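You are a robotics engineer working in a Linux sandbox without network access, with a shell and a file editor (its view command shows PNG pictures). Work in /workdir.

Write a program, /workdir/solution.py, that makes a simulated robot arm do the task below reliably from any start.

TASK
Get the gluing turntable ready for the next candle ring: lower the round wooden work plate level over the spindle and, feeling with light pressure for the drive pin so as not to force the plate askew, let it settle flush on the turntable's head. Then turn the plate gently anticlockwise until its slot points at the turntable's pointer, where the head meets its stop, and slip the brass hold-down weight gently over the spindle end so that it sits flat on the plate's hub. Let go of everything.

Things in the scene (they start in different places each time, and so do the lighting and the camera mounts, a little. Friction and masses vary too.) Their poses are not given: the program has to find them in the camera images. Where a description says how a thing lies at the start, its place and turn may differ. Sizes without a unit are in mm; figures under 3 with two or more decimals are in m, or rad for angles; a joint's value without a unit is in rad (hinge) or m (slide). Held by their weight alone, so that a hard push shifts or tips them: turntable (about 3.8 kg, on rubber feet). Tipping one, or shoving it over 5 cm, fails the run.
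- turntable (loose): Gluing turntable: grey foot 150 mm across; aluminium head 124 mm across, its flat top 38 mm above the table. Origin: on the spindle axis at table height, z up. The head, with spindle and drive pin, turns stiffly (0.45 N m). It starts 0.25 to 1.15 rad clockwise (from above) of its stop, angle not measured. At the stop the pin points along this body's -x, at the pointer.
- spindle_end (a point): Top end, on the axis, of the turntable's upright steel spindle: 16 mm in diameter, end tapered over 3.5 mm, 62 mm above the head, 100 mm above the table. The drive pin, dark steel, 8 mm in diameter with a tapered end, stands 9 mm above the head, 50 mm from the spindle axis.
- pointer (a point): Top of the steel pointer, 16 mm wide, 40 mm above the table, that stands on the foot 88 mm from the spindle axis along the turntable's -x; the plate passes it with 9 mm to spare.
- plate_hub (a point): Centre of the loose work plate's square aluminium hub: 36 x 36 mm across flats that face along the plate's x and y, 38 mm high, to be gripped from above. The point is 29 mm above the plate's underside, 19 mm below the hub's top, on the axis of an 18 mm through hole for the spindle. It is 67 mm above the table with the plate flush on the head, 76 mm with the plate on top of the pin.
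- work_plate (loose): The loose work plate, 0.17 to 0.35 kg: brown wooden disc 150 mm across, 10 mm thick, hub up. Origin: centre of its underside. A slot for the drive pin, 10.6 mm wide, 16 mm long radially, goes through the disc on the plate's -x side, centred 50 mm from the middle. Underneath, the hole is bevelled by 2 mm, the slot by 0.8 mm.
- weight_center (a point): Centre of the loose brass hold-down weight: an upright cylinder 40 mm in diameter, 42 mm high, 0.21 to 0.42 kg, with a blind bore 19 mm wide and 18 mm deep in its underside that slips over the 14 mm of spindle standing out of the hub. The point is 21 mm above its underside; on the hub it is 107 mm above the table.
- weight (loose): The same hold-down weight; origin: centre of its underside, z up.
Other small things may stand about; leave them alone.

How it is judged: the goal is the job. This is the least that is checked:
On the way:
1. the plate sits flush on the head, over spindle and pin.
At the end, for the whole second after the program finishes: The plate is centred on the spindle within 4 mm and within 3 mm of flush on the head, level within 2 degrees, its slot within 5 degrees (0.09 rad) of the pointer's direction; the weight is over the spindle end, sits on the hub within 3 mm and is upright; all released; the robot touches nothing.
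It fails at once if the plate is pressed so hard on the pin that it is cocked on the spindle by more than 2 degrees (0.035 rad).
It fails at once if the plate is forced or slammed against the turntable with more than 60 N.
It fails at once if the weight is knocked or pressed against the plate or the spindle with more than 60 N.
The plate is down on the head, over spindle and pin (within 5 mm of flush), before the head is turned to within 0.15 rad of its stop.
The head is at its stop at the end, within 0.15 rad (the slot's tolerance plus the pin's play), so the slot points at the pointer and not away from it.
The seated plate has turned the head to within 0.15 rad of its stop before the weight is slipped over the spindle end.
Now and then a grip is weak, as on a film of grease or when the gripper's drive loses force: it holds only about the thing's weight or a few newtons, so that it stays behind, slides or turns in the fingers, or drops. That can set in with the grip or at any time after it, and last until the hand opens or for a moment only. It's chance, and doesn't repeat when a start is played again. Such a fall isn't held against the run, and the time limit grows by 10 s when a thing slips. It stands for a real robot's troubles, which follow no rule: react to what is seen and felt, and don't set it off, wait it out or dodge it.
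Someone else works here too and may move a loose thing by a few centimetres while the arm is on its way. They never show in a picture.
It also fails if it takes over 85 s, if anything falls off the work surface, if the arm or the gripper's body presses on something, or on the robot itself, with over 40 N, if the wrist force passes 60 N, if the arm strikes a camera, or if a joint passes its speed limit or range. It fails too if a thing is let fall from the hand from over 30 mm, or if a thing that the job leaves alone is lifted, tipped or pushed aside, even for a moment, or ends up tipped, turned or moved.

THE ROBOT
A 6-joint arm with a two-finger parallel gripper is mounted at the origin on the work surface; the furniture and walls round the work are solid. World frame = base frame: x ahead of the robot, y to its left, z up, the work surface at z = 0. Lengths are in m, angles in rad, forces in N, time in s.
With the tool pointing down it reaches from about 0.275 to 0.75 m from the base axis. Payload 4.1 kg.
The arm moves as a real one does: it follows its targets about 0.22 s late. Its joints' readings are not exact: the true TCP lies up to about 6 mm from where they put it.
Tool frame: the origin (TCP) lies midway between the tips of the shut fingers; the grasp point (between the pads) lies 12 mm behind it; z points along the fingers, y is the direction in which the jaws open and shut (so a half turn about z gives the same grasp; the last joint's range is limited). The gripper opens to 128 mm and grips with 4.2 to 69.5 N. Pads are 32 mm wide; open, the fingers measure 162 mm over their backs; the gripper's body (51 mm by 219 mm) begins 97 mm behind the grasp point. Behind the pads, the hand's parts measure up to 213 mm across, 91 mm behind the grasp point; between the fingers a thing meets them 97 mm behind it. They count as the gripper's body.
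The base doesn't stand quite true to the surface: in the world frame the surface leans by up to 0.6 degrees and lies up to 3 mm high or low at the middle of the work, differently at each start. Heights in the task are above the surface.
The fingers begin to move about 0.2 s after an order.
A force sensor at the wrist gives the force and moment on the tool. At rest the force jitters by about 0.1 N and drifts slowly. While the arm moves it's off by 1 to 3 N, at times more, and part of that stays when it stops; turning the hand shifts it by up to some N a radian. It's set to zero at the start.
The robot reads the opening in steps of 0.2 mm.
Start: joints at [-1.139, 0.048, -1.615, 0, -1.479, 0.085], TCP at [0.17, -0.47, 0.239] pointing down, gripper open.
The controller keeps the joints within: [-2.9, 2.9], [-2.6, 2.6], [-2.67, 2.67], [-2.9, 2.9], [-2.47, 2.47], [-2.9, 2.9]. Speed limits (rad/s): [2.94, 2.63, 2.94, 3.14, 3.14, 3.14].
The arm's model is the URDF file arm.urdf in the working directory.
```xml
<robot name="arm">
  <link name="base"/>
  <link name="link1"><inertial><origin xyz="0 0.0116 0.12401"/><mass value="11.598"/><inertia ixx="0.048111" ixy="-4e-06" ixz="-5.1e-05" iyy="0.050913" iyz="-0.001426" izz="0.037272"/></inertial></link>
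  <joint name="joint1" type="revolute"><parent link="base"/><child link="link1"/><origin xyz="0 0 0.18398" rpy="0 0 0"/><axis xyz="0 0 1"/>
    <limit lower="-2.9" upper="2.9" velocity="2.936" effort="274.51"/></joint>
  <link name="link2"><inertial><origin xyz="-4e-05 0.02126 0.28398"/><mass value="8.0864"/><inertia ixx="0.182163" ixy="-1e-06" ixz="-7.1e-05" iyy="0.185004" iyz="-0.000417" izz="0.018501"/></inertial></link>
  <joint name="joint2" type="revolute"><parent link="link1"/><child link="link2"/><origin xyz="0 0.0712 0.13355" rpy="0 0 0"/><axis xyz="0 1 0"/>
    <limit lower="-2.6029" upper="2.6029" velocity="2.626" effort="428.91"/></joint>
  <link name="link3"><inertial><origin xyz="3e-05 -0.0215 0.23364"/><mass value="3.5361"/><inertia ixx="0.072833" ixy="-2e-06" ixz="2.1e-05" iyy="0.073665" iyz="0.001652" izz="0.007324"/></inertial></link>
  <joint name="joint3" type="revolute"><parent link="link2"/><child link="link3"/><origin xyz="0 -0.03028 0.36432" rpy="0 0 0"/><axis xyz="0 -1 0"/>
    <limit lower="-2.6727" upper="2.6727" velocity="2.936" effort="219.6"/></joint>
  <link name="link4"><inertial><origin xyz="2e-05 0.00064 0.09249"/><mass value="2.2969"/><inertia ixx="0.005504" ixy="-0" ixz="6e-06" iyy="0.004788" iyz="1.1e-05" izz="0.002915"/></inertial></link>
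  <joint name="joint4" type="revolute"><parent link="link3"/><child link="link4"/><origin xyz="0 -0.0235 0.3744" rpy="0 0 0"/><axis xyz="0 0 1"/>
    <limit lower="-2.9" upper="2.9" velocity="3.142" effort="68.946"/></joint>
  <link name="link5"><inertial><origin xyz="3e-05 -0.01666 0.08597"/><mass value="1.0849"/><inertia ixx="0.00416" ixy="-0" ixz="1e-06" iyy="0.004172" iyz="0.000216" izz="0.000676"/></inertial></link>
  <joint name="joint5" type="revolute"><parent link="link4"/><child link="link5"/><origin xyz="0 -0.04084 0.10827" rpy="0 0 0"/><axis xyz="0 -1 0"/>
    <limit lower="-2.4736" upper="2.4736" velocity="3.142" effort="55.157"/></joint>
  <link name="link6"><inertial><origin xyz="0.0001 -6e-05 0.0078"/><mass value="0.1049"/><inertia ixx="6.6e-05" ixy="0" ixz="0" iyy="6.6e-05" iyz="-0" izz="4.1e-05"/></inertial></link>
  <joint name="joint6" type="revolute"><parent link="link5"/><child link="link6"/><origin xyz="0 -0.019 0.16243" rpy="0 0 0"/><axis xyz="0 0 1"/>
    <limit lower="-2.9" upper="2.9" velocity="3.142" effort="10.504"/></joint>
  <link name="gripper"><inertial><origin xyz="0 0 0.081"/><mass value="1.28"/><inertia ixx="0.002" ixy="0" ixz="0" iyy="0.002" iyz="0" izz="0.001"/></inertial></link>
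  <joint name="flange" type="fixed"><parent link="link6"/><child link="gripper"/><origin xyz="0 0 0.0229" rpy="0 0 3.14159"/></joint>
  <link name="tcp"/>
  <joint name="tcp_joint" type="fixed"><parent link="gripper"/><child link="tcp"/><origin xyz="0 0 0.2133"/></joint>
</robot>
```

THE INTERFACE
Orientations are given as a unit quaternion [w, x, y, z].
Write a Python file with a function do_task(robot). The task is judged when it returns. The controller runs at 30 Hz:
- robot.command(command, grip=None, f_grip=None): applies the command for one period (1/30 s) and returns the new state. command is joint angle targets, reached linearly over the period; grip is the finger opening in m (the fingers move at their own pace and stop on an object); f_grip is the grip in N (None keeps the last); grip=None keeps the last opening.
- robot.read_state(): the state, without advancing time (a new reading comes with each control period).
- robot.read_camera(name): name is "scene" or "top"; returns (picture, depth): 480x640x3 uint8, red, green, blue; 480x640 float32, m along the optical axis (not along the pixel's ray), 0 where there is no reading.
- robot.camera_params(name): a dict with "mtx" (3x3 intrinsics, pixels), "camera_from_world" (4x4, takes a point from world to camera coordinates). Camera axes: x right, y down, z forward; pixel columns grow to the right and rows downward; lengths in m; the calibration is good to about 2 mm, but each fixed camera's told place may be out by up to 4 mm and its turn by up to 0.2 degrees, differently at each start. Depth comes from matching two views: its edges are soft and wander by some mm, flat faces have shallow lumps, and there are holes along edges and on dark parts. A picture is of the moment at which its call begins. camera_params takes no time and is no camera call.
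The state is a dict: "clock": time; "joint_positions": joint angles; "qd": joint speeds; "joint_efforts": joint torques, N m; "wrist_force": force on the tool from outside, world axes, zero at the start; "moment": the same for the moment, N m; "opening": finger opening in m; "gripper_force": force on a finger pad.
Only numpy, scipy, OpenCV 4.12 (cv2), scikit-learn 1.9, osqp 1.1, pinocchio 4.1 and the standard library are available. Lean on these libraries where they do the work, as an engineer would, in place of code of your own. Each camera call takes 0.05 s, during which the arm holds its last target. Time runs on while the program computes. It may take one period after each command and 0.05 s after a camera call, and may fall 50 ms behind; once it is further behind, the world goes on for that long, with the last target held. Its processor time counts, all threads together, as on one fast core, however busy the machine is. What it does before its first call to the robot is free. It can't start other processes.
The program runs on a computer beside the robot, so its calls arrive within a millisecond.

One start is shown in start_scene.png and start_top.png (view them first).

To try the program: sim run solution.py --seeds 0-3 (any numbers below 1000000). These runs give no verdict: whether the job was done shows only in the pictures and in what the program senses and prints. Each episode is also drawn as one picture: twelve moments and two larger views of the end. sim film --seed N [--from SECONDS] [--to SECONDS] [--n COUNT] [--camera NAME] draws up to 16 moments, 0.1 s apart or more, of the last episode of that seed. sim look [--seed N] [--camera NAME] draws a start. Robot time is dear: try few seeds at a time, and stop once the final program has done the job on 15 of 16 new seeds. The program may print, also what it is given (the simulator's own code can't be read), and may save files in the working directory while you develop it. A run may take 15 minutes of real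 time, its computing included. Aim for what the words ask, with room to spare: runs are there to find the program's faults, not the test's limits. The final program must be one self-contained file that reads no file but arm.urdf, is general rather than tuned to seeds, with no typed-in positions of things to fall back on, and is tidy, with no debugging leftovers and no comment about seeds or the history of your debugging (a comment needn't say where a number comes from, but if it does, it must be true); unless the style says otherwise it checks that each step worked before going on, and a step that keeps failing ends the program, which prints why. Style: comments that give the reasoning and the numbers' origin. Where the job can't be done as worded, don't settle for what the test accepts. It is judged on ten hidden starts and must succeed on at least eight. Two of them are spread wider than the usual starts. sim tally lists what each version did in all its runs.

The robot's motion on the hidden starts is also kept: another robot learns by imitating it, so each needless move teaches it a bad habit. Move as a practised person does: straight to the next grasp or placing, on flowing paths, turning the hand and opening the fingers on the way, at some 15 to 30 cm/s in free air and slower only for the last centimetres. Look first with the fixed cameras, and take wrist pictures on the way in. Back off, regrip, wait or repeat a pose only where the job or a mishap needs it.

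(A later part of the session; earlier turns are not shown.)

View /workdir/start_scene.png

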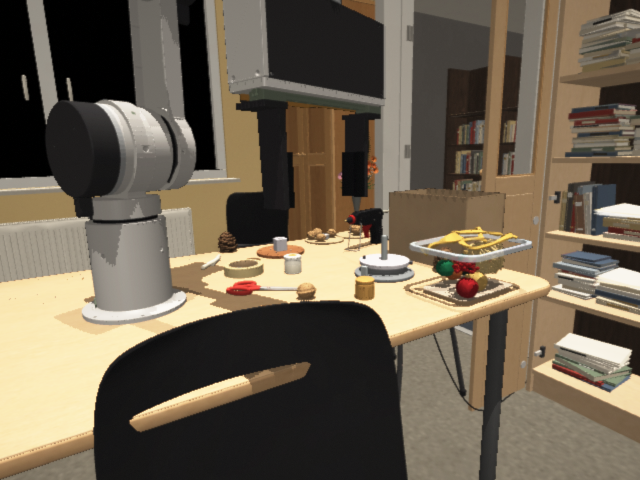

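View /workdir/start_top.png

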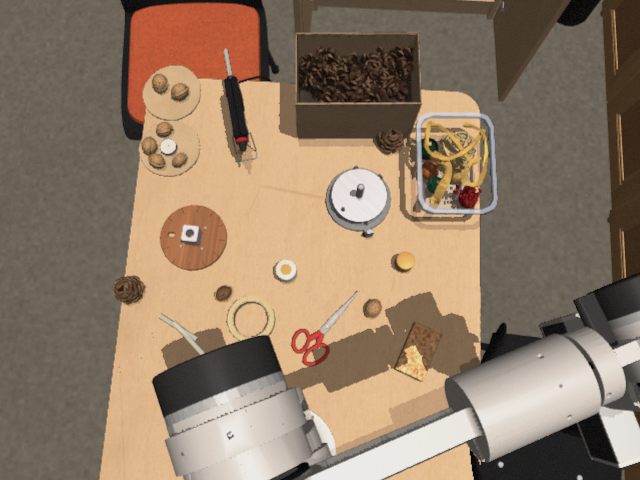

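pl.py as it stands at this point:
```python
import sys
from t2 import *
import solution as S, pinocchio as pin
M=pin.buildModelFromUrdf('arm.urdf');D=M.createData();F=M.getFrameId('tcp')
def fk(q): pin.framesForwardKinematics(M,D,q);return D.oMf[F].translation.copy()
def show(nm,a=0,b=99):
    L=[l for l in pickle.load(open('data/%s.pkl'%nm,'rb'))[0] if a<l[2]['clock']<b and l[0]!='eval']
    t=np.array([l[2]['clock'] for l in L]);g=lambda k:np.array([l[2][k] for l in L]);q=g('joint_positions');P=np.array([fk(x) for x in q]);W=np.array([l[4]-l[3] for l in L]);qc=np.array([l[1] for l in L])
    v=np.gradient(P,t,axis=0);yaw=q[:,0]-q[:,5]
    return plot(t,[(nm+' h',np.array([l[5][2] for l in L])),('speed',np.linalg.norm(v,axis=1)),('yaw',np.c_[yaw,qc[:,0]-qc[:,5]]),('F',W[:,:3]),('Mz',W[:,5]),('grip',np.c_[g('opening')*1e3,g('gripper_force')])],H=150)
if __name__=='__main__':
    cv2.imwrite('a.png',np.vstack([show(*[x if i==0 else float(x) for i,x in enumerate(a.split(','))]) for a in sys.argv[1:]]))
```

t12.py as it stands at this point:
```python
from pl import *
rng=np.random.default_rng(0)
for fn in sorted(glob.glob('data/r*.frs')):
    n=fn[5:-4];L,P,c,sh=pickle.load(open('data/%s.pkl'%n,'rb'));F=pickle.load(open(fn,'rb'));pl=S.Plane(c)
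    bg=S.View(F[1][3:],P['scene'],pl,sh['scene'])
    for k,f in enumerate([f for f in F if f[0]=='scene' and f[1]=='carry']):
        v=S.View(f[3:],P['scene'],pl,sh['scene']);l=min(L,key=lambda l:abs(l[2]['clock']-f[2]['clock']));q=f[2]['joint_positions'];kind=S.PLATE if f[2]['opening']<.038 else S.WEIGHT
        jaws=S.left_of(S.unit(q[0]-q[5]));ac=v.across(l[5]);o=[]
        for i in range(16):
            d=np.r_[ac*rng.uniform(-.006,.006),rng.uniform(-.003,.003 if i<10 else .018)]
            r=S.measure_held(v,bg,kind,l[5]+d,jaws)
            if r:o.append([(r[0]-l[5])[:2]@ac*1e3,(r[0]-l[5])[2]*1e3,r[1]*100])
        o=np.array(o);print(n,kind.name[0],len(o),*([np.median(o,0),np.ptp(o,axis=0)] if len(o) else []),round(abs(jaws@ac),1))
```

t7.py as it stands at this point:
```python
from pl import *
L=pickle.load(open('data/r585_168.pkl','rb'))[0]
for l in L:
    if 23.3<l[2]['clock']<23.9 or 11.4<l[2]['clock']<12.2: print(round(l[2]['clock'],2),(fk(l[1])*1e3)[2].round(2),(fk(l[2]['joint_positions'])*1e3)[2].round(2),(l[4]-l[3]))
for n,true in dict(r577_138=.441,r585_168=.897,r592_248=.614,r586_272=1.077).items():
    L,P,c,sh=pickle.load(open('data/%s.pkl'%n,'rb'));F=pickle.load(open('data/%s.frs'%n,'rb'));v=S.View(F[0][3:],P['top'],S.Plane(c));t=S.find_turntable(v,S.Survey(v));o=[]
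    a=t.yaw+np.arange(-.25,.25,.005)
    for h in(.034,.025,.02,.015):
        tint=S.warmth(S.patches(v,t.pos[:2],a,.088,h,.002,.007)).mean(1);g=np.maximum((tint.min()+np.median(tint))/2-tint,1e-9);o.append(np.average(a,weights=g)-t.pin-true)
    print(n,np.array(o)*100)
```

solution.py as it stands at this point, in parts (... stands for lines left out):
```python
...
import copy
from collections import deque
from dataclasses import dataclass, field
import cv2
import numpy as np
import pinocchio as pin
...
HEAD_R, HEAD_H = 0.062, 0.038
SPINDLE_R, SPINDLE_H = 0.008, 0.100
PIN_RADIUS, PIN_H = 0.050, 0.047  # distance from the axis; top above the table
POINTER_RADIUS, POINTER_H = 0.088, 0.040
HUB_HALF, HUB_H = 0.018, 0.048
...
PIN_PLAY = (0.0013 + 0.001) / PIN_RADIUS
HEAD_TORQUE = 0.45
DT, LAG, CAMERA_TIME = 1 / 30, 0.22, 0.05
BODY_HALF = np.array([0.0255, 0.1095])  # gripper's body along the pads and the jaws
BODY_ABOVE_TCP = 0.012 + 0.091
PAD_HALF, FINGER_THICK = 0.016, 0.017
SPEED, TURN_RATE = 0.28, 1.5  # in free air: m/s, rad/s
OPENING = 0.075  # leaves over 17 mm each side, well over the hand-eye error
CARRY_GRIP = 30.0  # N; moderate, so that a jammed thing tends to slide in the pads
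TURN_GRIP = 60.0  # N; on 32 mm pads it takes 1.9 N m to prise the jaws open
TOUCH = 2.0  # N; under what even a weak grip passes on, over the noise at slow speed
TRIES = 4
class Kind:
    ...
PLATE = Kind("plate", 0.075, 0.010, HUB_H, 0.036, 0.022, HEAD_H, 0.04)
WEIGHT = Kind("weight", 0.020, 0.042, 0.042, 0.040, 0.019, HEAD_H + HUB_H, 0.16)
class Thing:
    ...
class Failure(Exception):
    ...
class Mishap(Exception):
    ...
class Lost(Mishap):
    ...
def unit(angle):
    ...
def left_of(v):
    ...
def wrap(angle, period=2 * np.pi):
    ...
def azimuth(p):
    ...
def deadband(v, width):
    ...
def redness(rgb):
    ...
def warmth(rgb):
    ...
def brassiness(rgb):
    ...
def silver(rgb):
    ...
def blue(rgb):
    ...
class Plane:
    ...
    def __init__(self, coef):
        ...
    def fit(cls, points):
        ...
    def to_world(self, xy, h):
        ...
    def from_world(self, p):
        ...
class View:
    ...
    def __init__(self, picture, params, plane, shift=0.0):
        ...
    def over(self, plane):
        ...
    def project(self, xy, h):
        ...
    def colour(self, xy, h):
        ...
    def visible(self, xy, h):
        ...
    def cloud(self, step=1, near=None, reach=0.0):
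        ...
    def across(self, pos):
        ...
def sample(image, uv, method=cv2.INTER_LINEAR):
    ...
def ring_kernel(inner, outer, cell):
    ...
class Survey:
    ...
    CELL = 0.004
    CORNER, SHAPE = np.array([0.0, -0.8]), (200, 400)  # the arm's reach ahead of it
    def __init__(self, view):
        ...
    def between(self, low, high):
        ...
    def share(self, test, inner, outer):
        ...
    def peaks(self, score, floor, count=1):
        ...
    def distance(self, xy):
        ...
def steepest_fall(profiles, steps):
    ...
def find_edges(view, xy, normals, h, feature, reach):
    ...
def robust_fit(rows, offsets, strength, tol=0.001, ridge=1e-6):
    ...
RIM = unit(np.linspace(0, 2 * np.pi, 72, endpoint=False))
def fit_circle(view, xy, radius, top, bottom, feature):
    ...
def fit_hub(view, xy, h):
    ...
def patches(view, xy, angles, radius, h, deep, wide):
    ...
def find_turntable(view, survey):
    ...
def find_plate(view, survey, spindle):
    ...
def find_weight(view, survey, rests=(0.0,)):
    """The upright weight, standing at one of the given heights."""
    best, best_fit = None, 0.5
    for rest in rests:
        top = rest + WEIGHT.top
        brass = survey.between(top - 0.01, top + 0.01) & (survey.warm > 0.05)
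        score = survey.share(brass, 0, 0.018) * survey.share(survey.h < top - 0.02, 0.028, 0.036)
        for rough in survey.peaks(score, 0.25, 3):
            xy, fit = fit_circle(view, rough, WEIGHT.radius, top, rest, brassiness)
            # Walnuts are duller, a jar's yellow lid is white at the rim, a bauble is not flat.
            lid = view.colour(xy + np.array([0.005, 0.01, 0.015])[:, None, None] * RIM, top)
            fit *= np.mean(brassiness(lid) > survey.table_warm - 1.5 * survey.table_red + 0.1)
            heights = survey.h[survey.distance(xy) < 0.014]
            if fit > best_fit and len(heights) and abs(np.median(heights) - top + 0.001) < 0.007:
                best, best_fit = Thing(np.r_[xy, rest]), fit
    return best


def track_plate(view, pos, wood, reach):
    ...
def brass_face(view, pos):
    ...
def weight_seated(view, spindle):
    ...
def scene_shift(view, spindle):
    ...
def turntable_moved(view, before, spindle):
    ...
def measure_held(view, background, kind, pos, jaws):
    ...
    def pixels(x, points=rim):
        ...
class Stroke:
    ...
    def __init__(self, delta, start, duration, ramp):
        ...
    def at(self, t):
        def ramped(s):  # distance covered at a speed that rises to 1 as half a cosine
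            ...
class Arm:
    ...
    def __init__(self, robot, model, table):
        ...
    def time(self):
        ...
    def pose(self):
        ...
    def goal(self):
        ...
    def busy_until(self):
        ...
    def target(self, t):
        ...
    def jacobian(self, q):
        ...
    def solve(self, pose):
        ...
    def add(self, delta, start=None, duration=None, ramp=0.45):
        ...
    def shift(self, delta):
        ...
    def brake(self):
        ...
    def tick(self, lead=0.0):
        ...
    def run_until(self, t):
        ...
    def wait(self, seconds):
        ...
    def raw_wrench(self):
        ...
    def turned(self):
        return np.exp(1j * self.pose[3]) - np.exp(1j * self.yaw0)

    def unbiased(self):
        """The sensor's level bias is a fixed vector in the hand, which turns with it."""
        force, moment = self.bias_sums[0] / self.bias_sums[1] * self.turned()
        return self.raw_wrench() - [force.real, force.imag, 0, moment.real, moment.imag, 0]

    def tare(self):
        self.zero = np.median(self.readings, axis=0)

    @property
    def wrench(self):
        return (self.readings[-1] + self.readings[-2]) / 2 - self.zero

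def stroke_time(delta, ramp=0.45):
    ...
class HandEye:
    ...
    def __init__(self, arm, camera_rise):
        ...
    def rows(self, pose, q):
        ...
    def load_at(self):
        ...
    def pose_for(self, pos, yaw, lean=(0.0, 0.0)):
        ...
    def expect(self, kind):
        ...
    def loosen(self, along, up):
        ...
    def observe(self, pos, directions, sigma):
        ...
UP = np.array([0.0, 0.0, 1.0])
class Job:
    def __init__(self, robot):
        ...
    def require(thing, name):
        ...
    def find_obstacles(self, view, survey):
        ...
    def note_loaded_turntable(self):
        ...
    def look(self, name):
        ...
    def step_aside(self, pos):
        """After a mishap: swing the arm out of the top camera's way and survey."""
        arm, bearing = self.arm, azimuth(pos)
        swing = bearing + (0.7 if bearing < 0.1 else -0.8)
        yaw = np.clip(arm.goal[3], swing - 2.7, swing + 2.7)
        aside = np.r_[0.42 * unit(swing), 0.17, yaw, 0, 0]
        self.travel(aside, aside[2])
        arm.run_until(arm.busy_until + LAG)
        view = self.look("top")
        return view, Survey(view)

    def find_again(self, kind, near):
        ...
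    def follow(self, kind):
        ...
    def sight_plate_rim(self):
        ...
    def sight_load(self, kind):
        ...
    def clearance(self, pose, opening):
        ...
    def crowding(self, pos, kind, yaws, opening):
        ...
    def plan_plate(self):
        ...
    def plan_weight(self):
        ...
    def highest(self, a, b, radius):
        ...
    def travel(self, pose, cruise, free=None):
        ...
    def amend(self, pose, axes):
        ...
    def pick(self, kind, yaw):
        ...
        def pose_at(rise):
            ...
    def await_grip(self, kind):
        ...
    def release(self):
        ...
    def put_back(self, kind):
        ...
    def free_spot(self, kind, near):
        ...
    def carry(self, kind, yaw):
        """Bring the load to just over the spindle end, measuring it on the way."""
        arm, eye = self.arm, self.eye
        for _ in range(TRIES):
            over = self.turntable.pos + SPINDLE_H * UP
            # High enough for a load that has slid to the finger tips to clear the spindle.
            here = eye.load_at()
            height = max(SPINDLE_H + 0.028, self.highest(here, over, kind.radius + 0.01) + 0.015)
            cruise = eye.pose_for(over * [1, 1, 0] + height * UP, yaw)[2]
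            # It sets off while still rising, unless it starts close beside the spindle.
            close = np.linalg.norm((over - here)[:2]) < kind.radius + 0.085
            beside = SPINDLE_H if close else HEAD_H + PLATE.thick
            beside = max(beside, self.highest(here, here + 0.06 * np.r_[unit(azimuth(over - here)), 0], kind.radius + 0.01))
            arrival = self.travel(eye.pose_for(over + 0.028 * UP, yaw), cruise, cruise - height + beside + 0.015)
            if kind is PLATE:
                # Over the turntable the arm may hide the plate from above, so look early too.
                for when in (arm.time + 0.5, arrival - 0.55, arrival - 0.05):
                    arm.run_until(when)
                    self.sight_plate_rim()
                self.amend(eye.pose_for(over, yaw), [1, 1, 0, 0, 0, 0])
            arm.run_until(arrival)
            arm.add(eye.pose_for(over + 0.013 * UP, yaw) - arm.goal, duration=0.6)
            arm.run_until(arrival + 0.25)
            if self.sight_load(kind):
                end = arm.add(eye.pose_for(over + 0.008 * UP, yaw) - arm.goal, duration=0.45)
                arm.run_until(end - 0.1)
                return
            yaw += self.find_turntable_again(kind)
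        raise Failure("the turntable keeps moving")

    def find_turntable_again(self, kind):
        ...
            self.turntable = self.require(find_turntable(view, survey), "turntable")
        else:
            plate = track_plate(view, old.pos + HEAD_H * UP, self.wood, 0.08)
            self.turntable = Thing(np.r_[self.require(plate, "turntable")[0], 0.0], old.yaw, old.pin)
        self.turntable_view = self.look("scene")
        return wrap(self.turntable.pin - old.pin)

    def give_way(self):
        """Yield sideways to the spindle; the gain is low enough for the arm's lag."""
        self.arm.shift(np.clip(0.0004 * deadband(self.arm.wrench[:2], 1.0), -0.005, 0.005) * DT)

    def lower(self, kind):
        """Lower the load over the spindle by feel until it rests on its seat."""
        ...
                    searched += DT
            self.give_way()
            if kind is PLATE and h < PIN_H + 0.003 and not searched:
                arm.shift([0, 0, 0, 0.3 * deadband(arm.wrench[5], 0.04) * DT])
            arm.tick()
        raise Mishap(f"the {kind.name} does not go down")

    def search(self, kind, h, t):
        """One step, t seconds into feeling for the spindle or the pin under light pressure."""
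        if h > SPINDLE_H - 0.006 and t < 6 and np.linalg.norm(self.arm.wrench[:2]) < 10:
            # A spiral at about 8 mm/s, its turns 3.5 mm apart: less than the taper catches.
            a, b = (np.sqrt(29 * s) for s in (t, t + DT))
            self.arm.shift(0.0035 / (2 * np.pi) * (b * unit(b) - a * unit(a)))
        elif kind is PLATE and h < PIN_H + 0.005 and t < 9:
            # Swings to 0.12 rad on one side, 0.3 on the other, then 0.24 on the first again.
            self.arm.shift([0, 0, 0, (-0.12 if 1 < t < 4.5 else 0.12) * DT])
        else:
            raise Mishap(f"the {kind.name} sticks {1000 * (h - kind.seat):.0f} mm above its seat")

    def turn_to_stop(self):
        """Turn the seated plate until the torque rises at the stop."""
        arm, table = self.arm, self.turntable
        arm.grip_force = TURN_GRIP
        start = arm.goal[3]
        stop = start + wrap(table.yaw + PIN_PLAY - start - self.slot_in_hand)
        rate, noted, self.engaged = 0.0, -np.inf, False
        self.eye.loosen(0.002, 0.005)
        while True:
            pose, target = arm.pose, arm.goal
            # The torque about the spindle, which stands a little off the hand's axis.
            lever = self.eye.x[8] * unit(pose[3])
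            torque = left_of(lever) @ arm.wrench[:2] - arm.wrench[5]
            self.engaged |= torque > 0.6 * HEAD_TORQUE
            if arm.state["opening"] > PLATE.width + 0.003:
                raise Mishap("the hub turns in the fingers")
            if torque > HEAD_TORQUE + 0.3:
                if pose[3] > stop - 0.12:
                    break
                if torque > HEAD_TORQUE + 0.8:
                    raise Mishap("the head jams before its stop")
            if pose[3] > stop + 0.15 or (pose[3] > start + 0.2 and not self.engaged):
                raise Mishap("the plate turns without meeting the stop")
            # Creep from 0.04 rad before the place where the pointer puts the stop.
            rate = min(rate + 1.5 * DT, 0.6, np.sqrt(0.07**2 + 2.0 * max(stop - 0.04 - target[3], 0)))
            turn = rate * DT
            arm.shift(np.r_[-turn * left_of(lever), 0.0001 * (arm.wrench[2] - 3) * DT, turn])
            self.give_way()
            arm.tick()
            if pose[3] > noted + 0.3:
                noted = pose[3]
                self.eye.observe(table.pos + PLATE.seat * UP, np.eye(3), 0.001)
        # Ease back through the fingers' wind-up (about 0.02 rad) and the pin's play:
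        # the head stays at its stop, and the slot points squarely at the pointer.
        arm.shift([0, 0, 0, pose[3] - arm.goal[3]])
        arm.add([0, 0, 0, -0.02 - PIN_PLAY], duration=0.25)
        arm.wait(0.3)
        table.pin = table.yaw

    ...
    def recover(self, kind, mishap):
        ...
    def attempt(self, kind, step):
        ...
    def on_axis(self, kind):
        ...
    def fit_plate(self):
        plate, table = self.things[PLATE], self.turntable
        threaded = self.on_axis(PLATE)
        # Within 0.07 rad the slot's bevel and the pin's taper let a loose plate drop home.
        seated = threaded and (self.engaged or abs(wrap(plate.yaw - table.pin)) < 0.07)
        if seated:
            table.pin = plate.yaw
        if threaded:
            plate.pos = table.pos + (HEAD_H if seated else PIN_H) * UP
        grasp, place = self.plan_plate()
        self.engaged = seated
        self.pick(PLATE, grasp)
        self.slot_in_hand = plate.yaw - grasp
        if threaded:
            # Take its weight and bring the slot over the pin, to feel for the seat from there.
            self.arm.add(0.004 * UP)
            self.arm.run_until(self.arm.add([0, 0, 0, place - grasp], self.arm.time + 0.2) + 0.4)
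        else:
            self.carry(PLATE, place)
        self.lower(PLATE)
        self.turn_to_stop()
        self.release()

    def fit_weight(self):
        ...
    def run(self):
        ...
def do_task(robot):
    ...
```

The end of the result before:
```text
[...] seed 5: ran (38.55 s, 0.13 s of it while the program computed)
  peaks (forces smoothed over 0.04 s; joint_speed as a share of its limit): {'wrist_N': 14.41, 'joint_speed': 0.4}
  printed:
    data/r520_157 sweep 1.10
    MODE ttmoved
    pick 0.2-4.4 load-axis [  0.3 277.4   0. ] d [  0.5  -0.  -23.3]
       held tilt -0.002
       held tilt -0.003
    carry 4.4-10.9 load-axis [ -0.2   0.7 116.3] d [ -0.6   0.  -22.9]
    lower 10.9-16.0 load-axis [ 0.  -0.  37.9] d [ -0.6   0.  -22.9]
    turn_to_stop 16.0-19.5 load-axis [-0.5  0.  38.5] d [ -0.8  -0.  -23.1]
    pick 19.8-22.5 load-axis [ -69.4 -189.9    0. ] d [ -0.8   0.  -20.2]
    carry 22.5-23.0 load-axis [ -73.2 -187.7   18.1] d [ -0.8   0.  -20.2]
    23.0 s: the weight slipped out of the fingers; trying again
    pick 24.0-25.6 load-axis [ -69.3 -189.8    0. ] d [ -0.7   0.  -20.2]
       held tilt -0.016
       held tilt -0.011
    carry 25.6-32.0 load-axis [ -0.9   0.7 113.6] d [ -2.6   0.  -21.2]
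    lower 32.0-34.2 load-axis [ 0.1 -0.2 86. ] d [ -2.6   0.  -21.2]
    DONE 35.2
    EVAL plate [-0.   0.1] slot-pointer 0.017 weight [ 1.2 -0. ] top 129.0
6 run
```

```bash
cd /workdir; python pl.py r592_248,12,45 r585_168,6.5,33; sim film --seed 4 --from 19 --to 27 --n 12 --camera top; python - <<'E'
import pickle,cv2,numpy as np
F=pickle.load(open('/workdir/data/r558_180.frs','rb'));T=[]
for f in F:
    if f[1]=='find_again' and f[0]=='top': T.append(cv2.resize(f[3][130:290,300:500,::-1],None,fx=4,fy=4,interpolation=2))
cv2.imwrite('/workdir/b.png',np.hstack(T))
E
```

View /workdir/a.png

View /workdir/b.png

```text
picture: /workdir/pics/part_0_4.png
```

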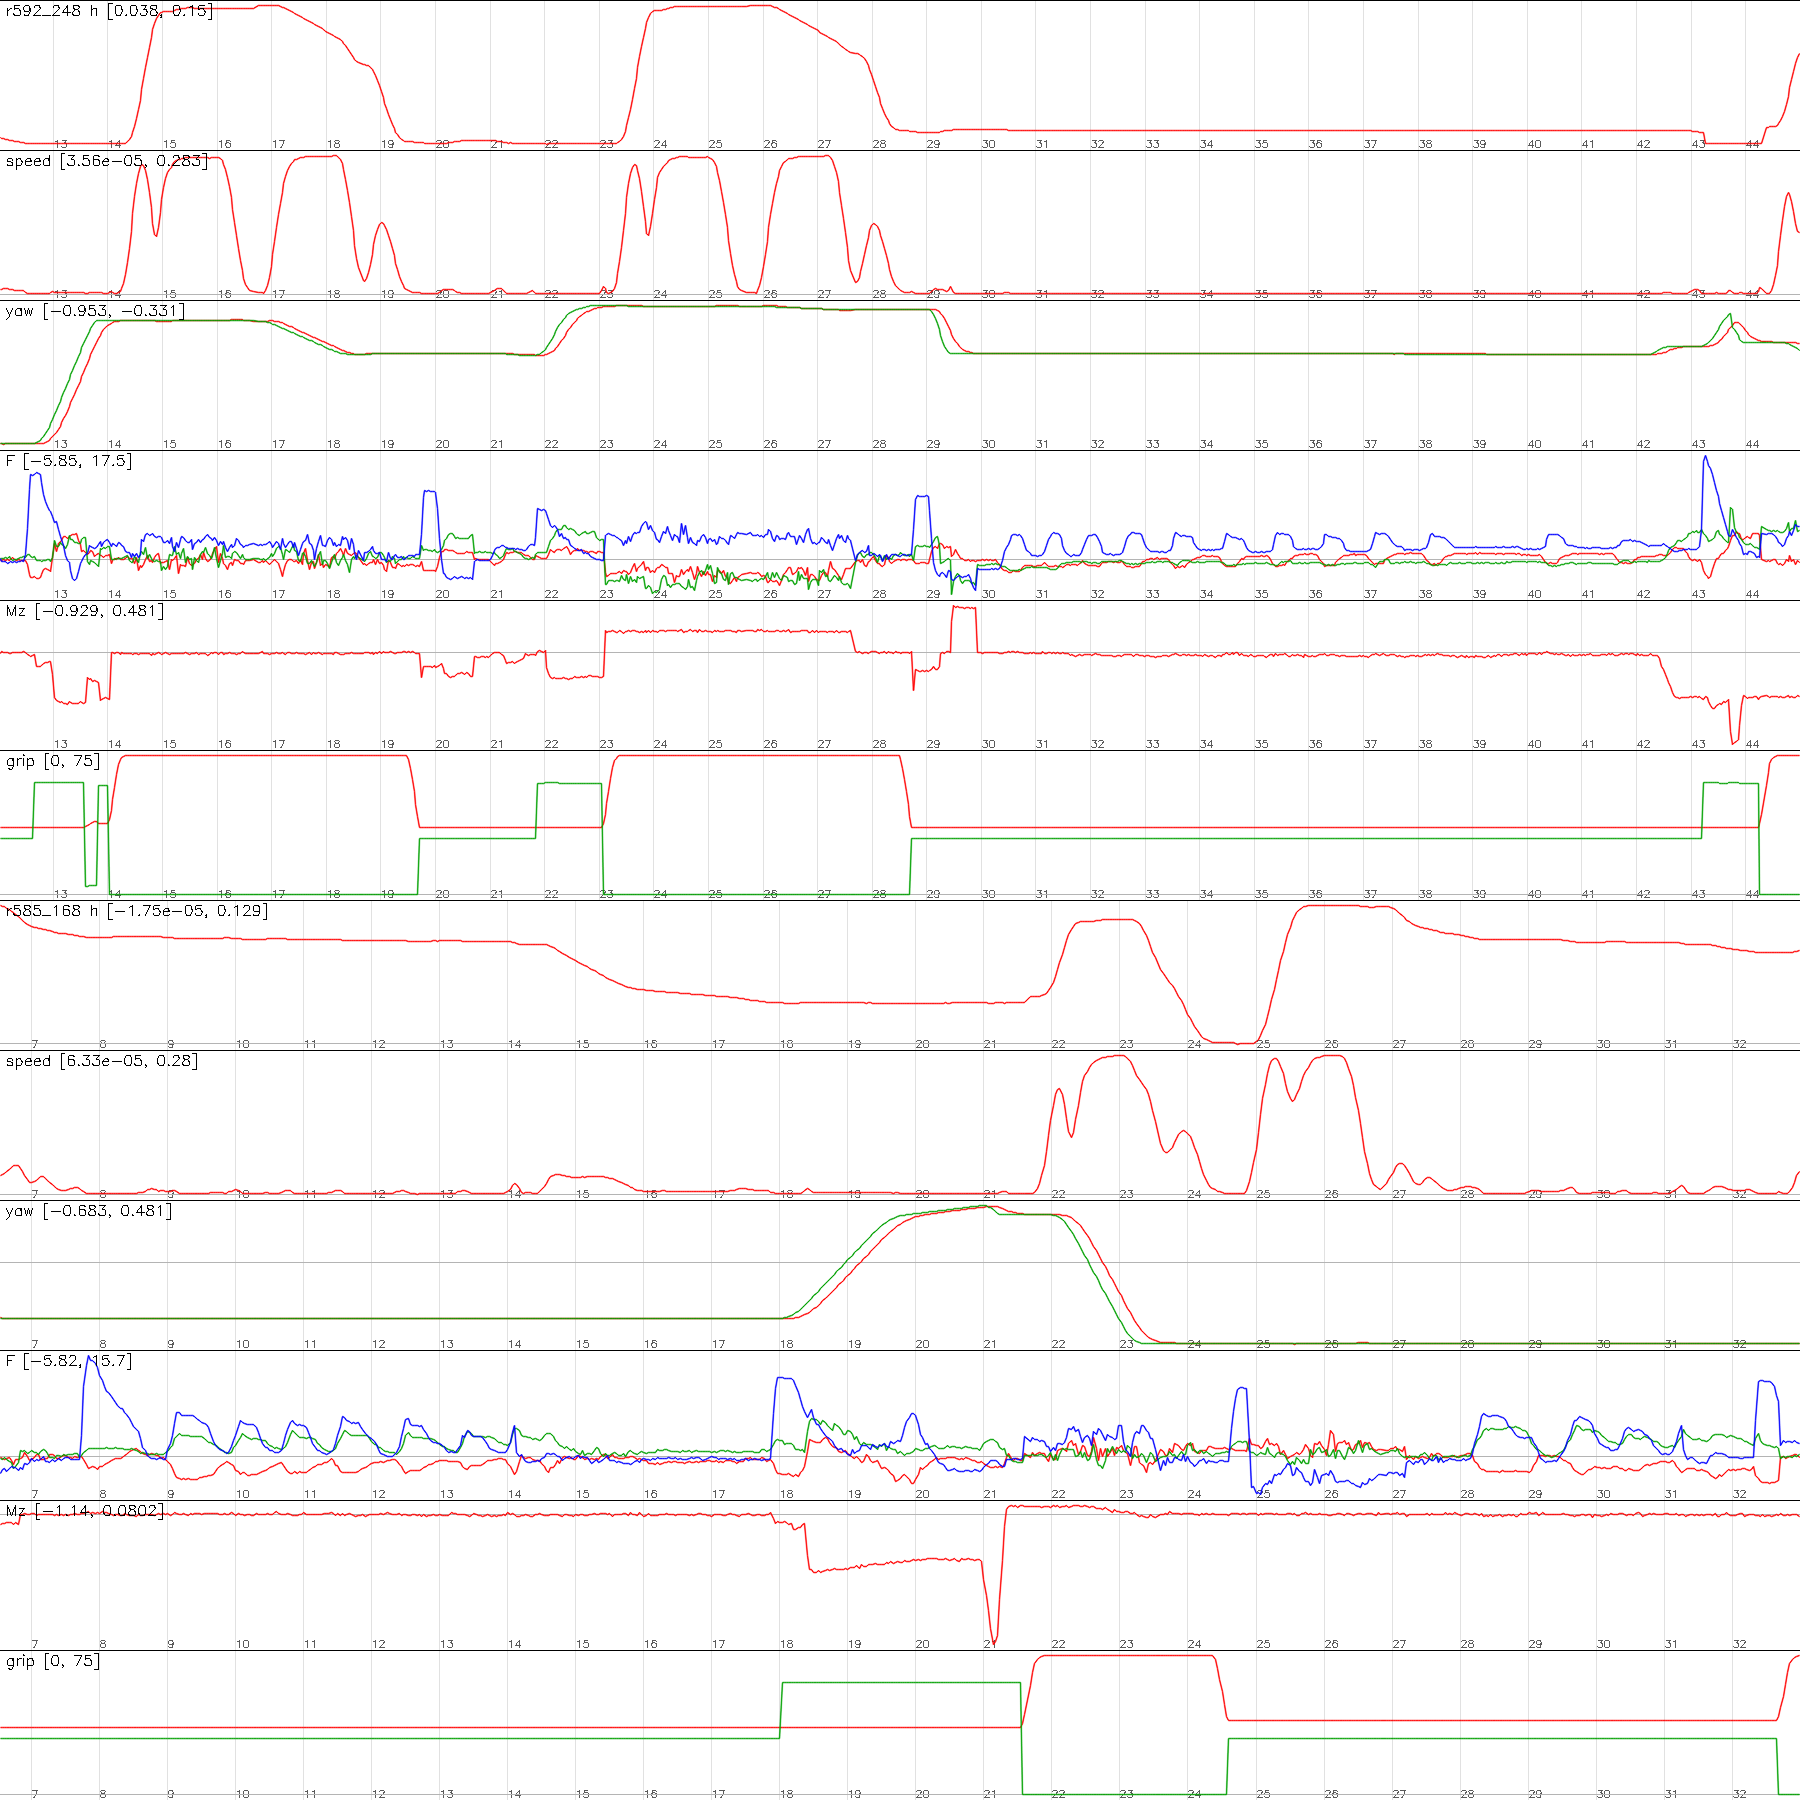

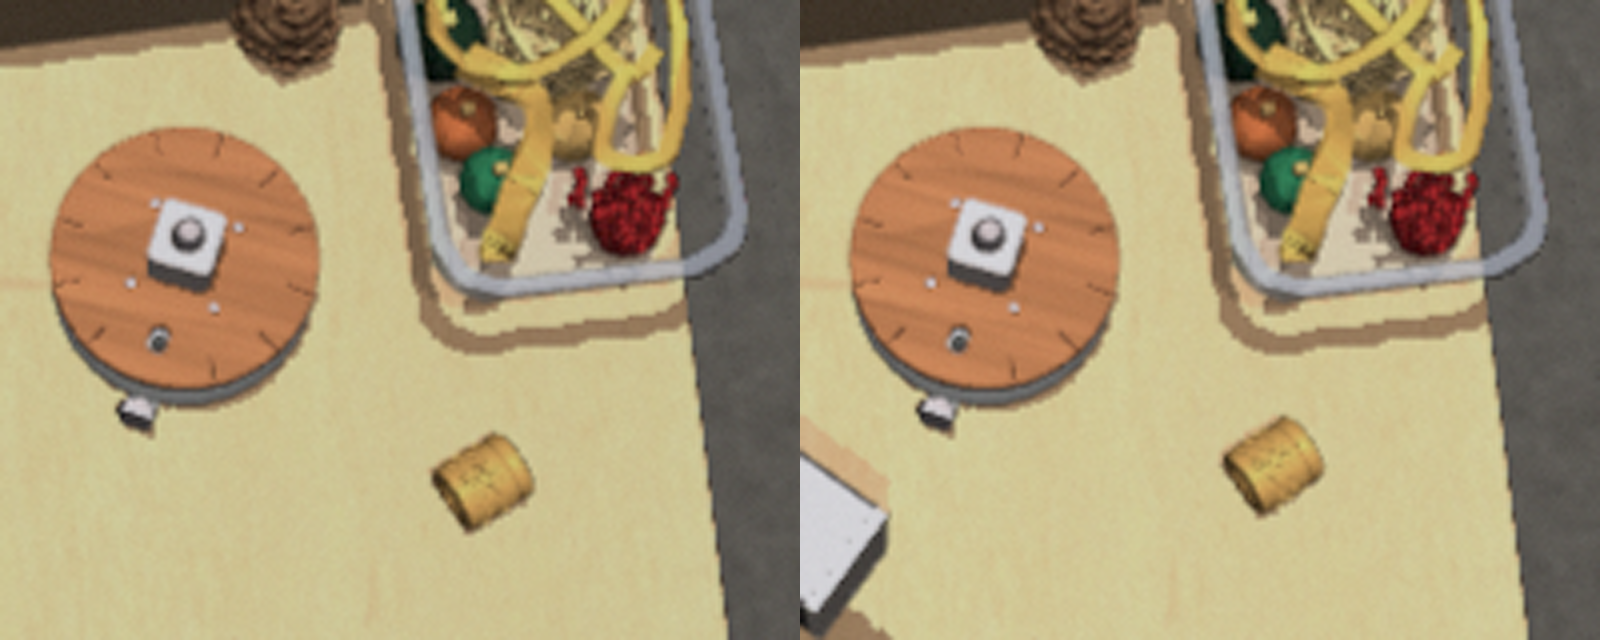

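```bash
cd /workdir; cat > e4.py <<'E'
exec(open('ed.py').read())
between("    def give_way(","    def search(",'''    def give_way(self, gain):
        """Yield sideways to the spindle, at `gain` m/s for each newton over the noise."""
        self.arm.shift(np.clip(gain * deadband(self.arm.wrench[:2], 1.0), -0.005, 0.005) * DT)

    def lower(self, kind):
        """Lower the load over the spindle by feel until it rests on its seat."""
        arm, eye = self.arm, self.eye
        # Slow where it may meet something, since the arm stops late: (from, to, m/s).
        zones = [(SPINDLE_H + 0.006, SPINDLE_H - 0.005, 0.012), (kind.seat + 0.003, -1.0, 0.007)]
        if kind is PLATE:
            # 2 degrees are 1.7 mm at the pin; in 0.22 s at this speed the arm goes 1.1 mm.
            zones.append((PIN_H + 0.003, PIN_H - 0.003, 0.005))
        speed, touched, searched, deadline = 0.012, None, 0.0, arm.time + 22
        lowest, advanced = np.inf, arm.time
        while arm.time < deadline:
            h, press = eye.load_at()[2], arm.wrench[2]
            lead = arm.pose[2] - arm.target(arm.time)[2]
            if h < kind.seat - 0.008:
                raise Mishap(f"the {kind.name} met no seat")
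            if h < lowest - 0.0005:
                lowest, advanced = h, arm.time
            if press < TOUCH:
                # Brake at 0.06 m/s^2 into each slow zone.
                limit = min(np.sqrt(v**2 + 0.12 * max(h - lead - top, 0)) for top, end, v in zones if h > end)
                speed = min(speed + 0.05 * DT, limit, 0.035)
                arm.shift(-speed * DT * UP)
                touched = None
            elif touched is None:
                # Take back what the arm has yet to follow, but for a light pressure.
                arm.shift(max(lead - 0.0001, 0) * UP)
                speed, touched = 0.002, arm.time
            else:
                arm.shift(0.0001 * max(press - 5, 0) * DT * UP)
                if h < kind.seat + 0.004 and arm.time > touched + 0.12:
                    return
                if searched and h < PIN_H + 0.005 and abs(arm.wrench[5]) > 0.8 * HEAD_TORQUE:
                    return  # it drives the head, so it is down and has only slid in the fingers
                if arm.time > advanced + 0.9:
                    self.search(kind, h, searched)
                    searched += DT
            self.give_way(0.001)
            if kind is PLATE and h < PIN_H + 0.003 and arm.time <= advanced + 0.9:
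                arm.shift([0, 0, 0, 0.3 * deadband(arm.wrench[5], 0.04) * DT])  # follow the slot's bevel
            arm.tick()
        raise Mishap(f"the {kind.name} does not go down")

''')
rep('''                arm.run_until(end - 0.1)
                return
''','''                arm.run_until(end - 0.1)
                arm.tare()
                return
''')
between("    def turn_to_stop(","        # Ease back",'''    def regrip_hub(self, yaw):
        """The hub has prised the jaws apart: open, square up to it, and grip again."""
        arm = self.arm
        print(f"{arm.time:.1f} s: the hub turns in the fingers; gripping again")
        arm.add([0, 0, 0, yaw - arm.goal[3]], duration=0.3)
        self.release()
        arm.wait(0.1)
        arm.grip = 0.0
        arm.wait(0.3)
        self.await_grip(PLATE)

    def turn_to_stop(self):
        """Turn the seated plate until the torque rises at the stop."""
        arm, table = self.arm, self.turntable
        arm.grip_force = TURN_GRIP
        start = square = arm.goal[3]
        stop = start + wrap(table.yaw + PIN_PLAY - start - self.slot_in_hand)
        rate, noted, regrips = 0.0, -np.inf, 0
        self.eye.loosen(0.002, 0.005)
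        while True:
            pose = arm.pose
            # The torque about the spindle, which stands a little off the hand's axis.
            lever = self.eye.x[8] * unit(pose[3])
            torque = left_of(lever) @ arm.wrench[:2] - arm.wrench[5]
            self.engaged |= torque > 0.6 * HEAD_TORQUE
            gap = arm.state["opening"] - PLATE.width
            if gap < 0.0008:
                square = pose[3]
            elif gap > 0.002:
                if regrips == TRIES:
                    raise Failure("the hub keeps turning in the fingers")
                self.regrip_hub(square)
                start, rate, regrips = square, 0.0, regrips + 1
                continue
            if torque > HEAD_TORQUE + 0.3:
                if pose[3] > stop - 0.08:  # the pointer is seen to about 0.03 rad
                    break
                if torque > HEAD_TORQUE + 0.8:
                    raise Mishap("the head jams before its stop")
            if pose[3] > stop + 0.15 or (pose[3] > start + 0.2 and not self.engaged):
                self.engaged = False
                raise Mishap("the plate turns without meeting the stop")
            # Creep from 0.03 rad before the place where the pointer puts the stop.
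            rate = min(rate + 1.5 * DT, 0.6, np.sqrt(0.07**2 + 2.0 * max(stop - 0.03 - arm.goal[3], 0)))
            # Turn about the spindle, resting the plate on the head with some 3 N.
            arm.shift(np.r_[-rate * left_of(lever), 0.0001 * (arm.wrench[2] - 3), rate] * DT)
            self.give_way(0.0004)  # with the spindle bearing on the hole, more would oscillate
            arm.tick()
            if pose[3] > noted + 0.3:
                # Held on the known axis, the plate teaches the filter where the spindle is.
                noted = pose[3]
                self.eye.observe(table.pos + PLATE.seat * UP, np.eye(3), 0.001)
''')
rep("  # with the spindle bearing on the hole, more would oscillate","  # softly: the spindle bears on the hole all the time")
rep('''        if threaded:
            # Take its weight and bring the slot over the pin, to feel for the seat from there.
            self.arm.add(0.004 * UP)
            self.arm.run_until(self.arm.add([0, 0, 0, place - grasp], self.arm.time + 0.2) + 0.4)
        else:
            self.carry(PLATE, place)
        self.lower(PLATE)
''','''        if not threaded:
            self.carry(PLATE, place)
        elif not seated:
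            # Lift it off the pin and bring the slot over it.
            self.arm.add(0.004 * UP)
            self.arm.run_until(self.arm.add([0, 0, 0, place - grasp], self.arm.time + 0.2) + 0.4)
            self.arm.tare(axes=2)  # the spindle may be bearing on it sideways
        if not seated:
            self.lower(PLATE)
''')
rep('''    def tare(self):
        self.zero = np.median(self.readings, axis=0)''','''    def tare(self, axes=slice(None)):
        self.zero[axes] = np.median(self.readings, axis=0)[axes]''')
rep("self.travel(aside, aside[2])","self.travel(aside, aside[2], free=SPINDLE_H + 0.01)")
rep("            fit *= np.mean(brassiness(lid)","            print('WFIT',fit,np.mean(brassiness(lid) > survey.table_warm - 1.5 * survey.table_red + 0.1))\n            fit *= np.mean(brassiness(lid)")
open('solution.py','w').write(s)
E
python e4.py; cat > t13.py <<'E'
from pl import *
for fn in sorted(glob.glob('data/r*.frs')):
    n=fn[5:-4];L,P,c,sh=pickle.load(open('data/%s.pkl'%n,'rb'));F=pickle.load(open(fn,'rb'));pl=S.Plane(c)
    for f in [F[0]]+[f for f in F if f[0]=='top' and f[1] in('find_again','eval')]:
        v=S.View(f[3:],P['top'],pl);print(n,f[1],end=' ');w=S.find_weight(v,S.Survey(v),(0,.048,.086,.1));print('->',w and w.pos*1e3)
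E
python t13.py | sed 's/\(0\.[0-9][0-9]\)[0-9]*/\1/g' | tr '\n' ' ' | sed 's/ r\([0-9]\)/\nr\1/g'
```

```text
r512_199  WFIT 0.98 1.0 WFIT 0.34 0.65 WFIT 0.36 0.86 WFIT 0.40 0.0 WFIT 0.33 0.0 -> [ 441.07 -273.97    0.  ]
r512_199 eval WFIT 0.37 0.58 WFIT 0.22 0.0 WFIT 0.29 0.0 WFIT 0.38 0.26 WFIT 0.90 1.0 WFIT 0.43 0.88 WFIT 0.34 0.00 WFIT 0.41 0.00 -> [ 514.02 -133.82   86.  ]
r520_157  WFIT 0.98 1.0 WFIT 0.34 0.0 WFIT 0.0 0.55 WFIT 0.30 0.0 WFIT 0.33 0.0 WFIT 0.31 0.0 -> [ 451.38 -309.41    0.  ]
r520_157 eval WFIT 0.27 0.0 WFIT 0.31 0.0 WFIT 0.30 0.0 WFIT 0.88 1.0 WFIT 0.33 0.0 WFIT 0.33 0.00 WFIT 0.25 0.00 -> [ 522.73 -118.98   86.  ]
r538_281  WFIT 0.95 1.0 WFIT 0.47 0.0 WFIT 0.38 0.0 WFIT 0.34 0.82 WFIT 0.34 0.00 WFIT 0.31 0.00 -> [ 463.91 -361.15    0.  ]
r538_281 eval WFIT 0.37 0.0 WFIT 0.36 0.0 WFIT 0.29 0.00 WFIT 0.93 1.0 WFIT 0.33 0.82 WFIT 0.36 0.02 WFIT 0.23 0.01 -> [ 540.43 -144.06   86.  ]
r540_249  WFIT 1.0 1.0 WFIT 0.0 0.53 WFIT 0.30 0.0 WFIT 0.30 0.0 WFIT 0.36 0.0 WFIT 0.29 0.00 -> [ 382.48 -307.29    0.  ]
r540_249 eval WFIT 0.40 0.0 WFIT 0.20 0.0 WFIT 0.27 0.31 WFIT 0.87 1.0 WFIT 0.95 1.0 WFIT 0.29 0.00 WFIT 0.29 0.0 WFIT 0.38 0.0 -> [540.98  42.27  86.  ]
r554_152  WFIT 0.90 1.0 WFIT 0.38 0.0 WFIT 0.33 0.39 WFIT 0.23 0.68 WFIT 0.30 0.00 WFIT 0.40 0.00 -> [ 388.54 -235.26    0.  ]
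r554_152 eval WFIT 0.38 0.0 WFIT 0.38 0.0 WFIT 0.0 0.58 WFIT 0.26 0.45 WFIT 0.87 1.0 WFIT 0.27 0.38 WFIT 0.41 0.0 WFIT 0.26 0.0 -> [554.9  -38.58  86.  ]
r558_180  WFIT 0.97 1.0 WFIT 0.40 0.0 WFIT 0.34 0.53 WFIT 0.31 0.0 WFIT 0.20 0.37 WFIT 0.34 0.00 WFIT 0.33 0.0 -> [ 465.52 -337.95    0.  ]
r558_180 find_again WFIT 0.52 1.0 WFIT 0.40 0.0 WFIT 0.29 0.0 WFIT 0.27 0.00 WFIT 0.52 0.59 WFIT 0.41 0.00 WFIT 0.30 0.0 -> [ 424.21 -274.      0.  ]
r558_180 find_again WFIT 0.36 0.0 WFIT 0.5 1.0 WFIT 0.27 0.0 WFIT 0.38 0.00 WFIT 0.13 0.61 WFIT 0.31 0.0 WFIT 0.33 0.0 -> None
r577_138  WFIT 0.87 1.0 WFIT 0.43 0.0 WFIT 0.31 0.55 WFIT 0.23 0.0 -> [ 382.73 -225.74    0.  ]
r577_138 eval WFIT 0.41 0.0 WFIT 0.41 0.0 WFIT 0.37 0.0 WFIT 0.93 1.0 WFIT 0.41 0.0 WFIT 0.40 0.00 -> [577.99 -86.3   86.  ]
r581_217  WFIT 0.95 1.0 WFIT 0.25 0.0 WFIT 0.37 0.52 WFIT 0.27 0.69 WFIT 0.43 0.05 WFIT 0.34 0.02 -> [ 485.2 -183.6    0. ]
r581_217 eval WFIT 0.34 0.00 WFIT 0.40 0.66 WFIT 0.37 0.0 WFIT 0.87 1.0 WFIT 0.36 0.84 WFIT 0.30 0.01 -> [582.9  -78.67  86.  ]
r585_168  WFIT 0.94 1.0 WFIT 0.29 0.53 WFIT 0.51 0.0 WFIT 0.18 0.02 WFIT 0.38 0.01 -> [ 381.75 -232.65    0.  ]
r585_168 eval WFIT 0.34 0.0 WFIT 0.27 0.0 WFIT 0.27 0.0 WFIT 0.93 1.0 WFIT 0.37 0.01 WFIT 0.38 0.01 -> [587.78 -39.8   86.  ]
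r586_272  WFIT 0.95 1.0 WFIT 0.37 0.56 WFIT 0.47 0.0 WFIT 0.15 0.93 WFIT 0.30 0.04 WFIT 0.30 0.00 -> [ 380.57 -207.03    0.  ]
r586_272 find_again WFIT 0.37 0.54 WFIT 0.55 0.0 WFIT 0.34 0.93 WFIT 0.31 0.0 WFIT 0.29 0.01 -> None
r586_272 eval WFIT 0.45 0.58 WFIT 0.30 0.0 WFIT 0.26 0.0 WFIT 0.90 1.0 WFIT 0.38 0.93 WFIT 0.31 0.01 -> [ 587.43 -105.09   86.  ]
r592_248  WFIT 0.88 1.0 WFIT 0.43 0.0 WFIT 0.44 0.31 WFIT 0.37 0.03 -> [ 522.34 -197.54    0.  ]
r592_248 find_again WFIT 0.91 1.0 WFIT 0.34 0.0 WFIT 0.51 0.0 WFIT 0.33 0.00 WFIT 0.40 0.0 -> [ 522.42 -197.66    0.  ]
r592_248 find_again WFIT 0.88 1.0 WFIT 0.33 0.0 WFIT 0.34 0.0 WFIT 0.29 0.88 WFIT 0.37 0.00 WFIT 0.37 0.03 -> [ 522.57 -197.43    0.  ]
r592_248 eval WFIT 0.37 0.0 WFIT 0.40 0.0 WFIT 0.29 0.0 WFIT 0.40 0.19 WFIT 0.95 1.0 WFIT 0.36 0.01 WFIT 0.38 0.01 -> [594.43  -7.52  86.  ]
r602_131  WFIT 0.88 1.0 WFIT 0.0 0.66 WFIT 0.36 0.0 WFIT 0.34 0.03 WFIT 0.40 0.0 -> [ 328.71 -333.75    0.  ]
r602_131 find_again WFIT 0.95 1.0 WFIT 0.34 0.0 WFIT 0.38 0.0 WFIT 0.37 0.00 -> [ 324.89 -333.05    0.  ]
r602_131 eval WFIT 0.31 0.0 WFIT 0.47 0.0 WFIT 0.0 0.66 WFIT 0.84 1.0 WFIT 0.27 0.04 WFIT 0.43 0.04 -> [604.15 -98.51  86.  ]
```

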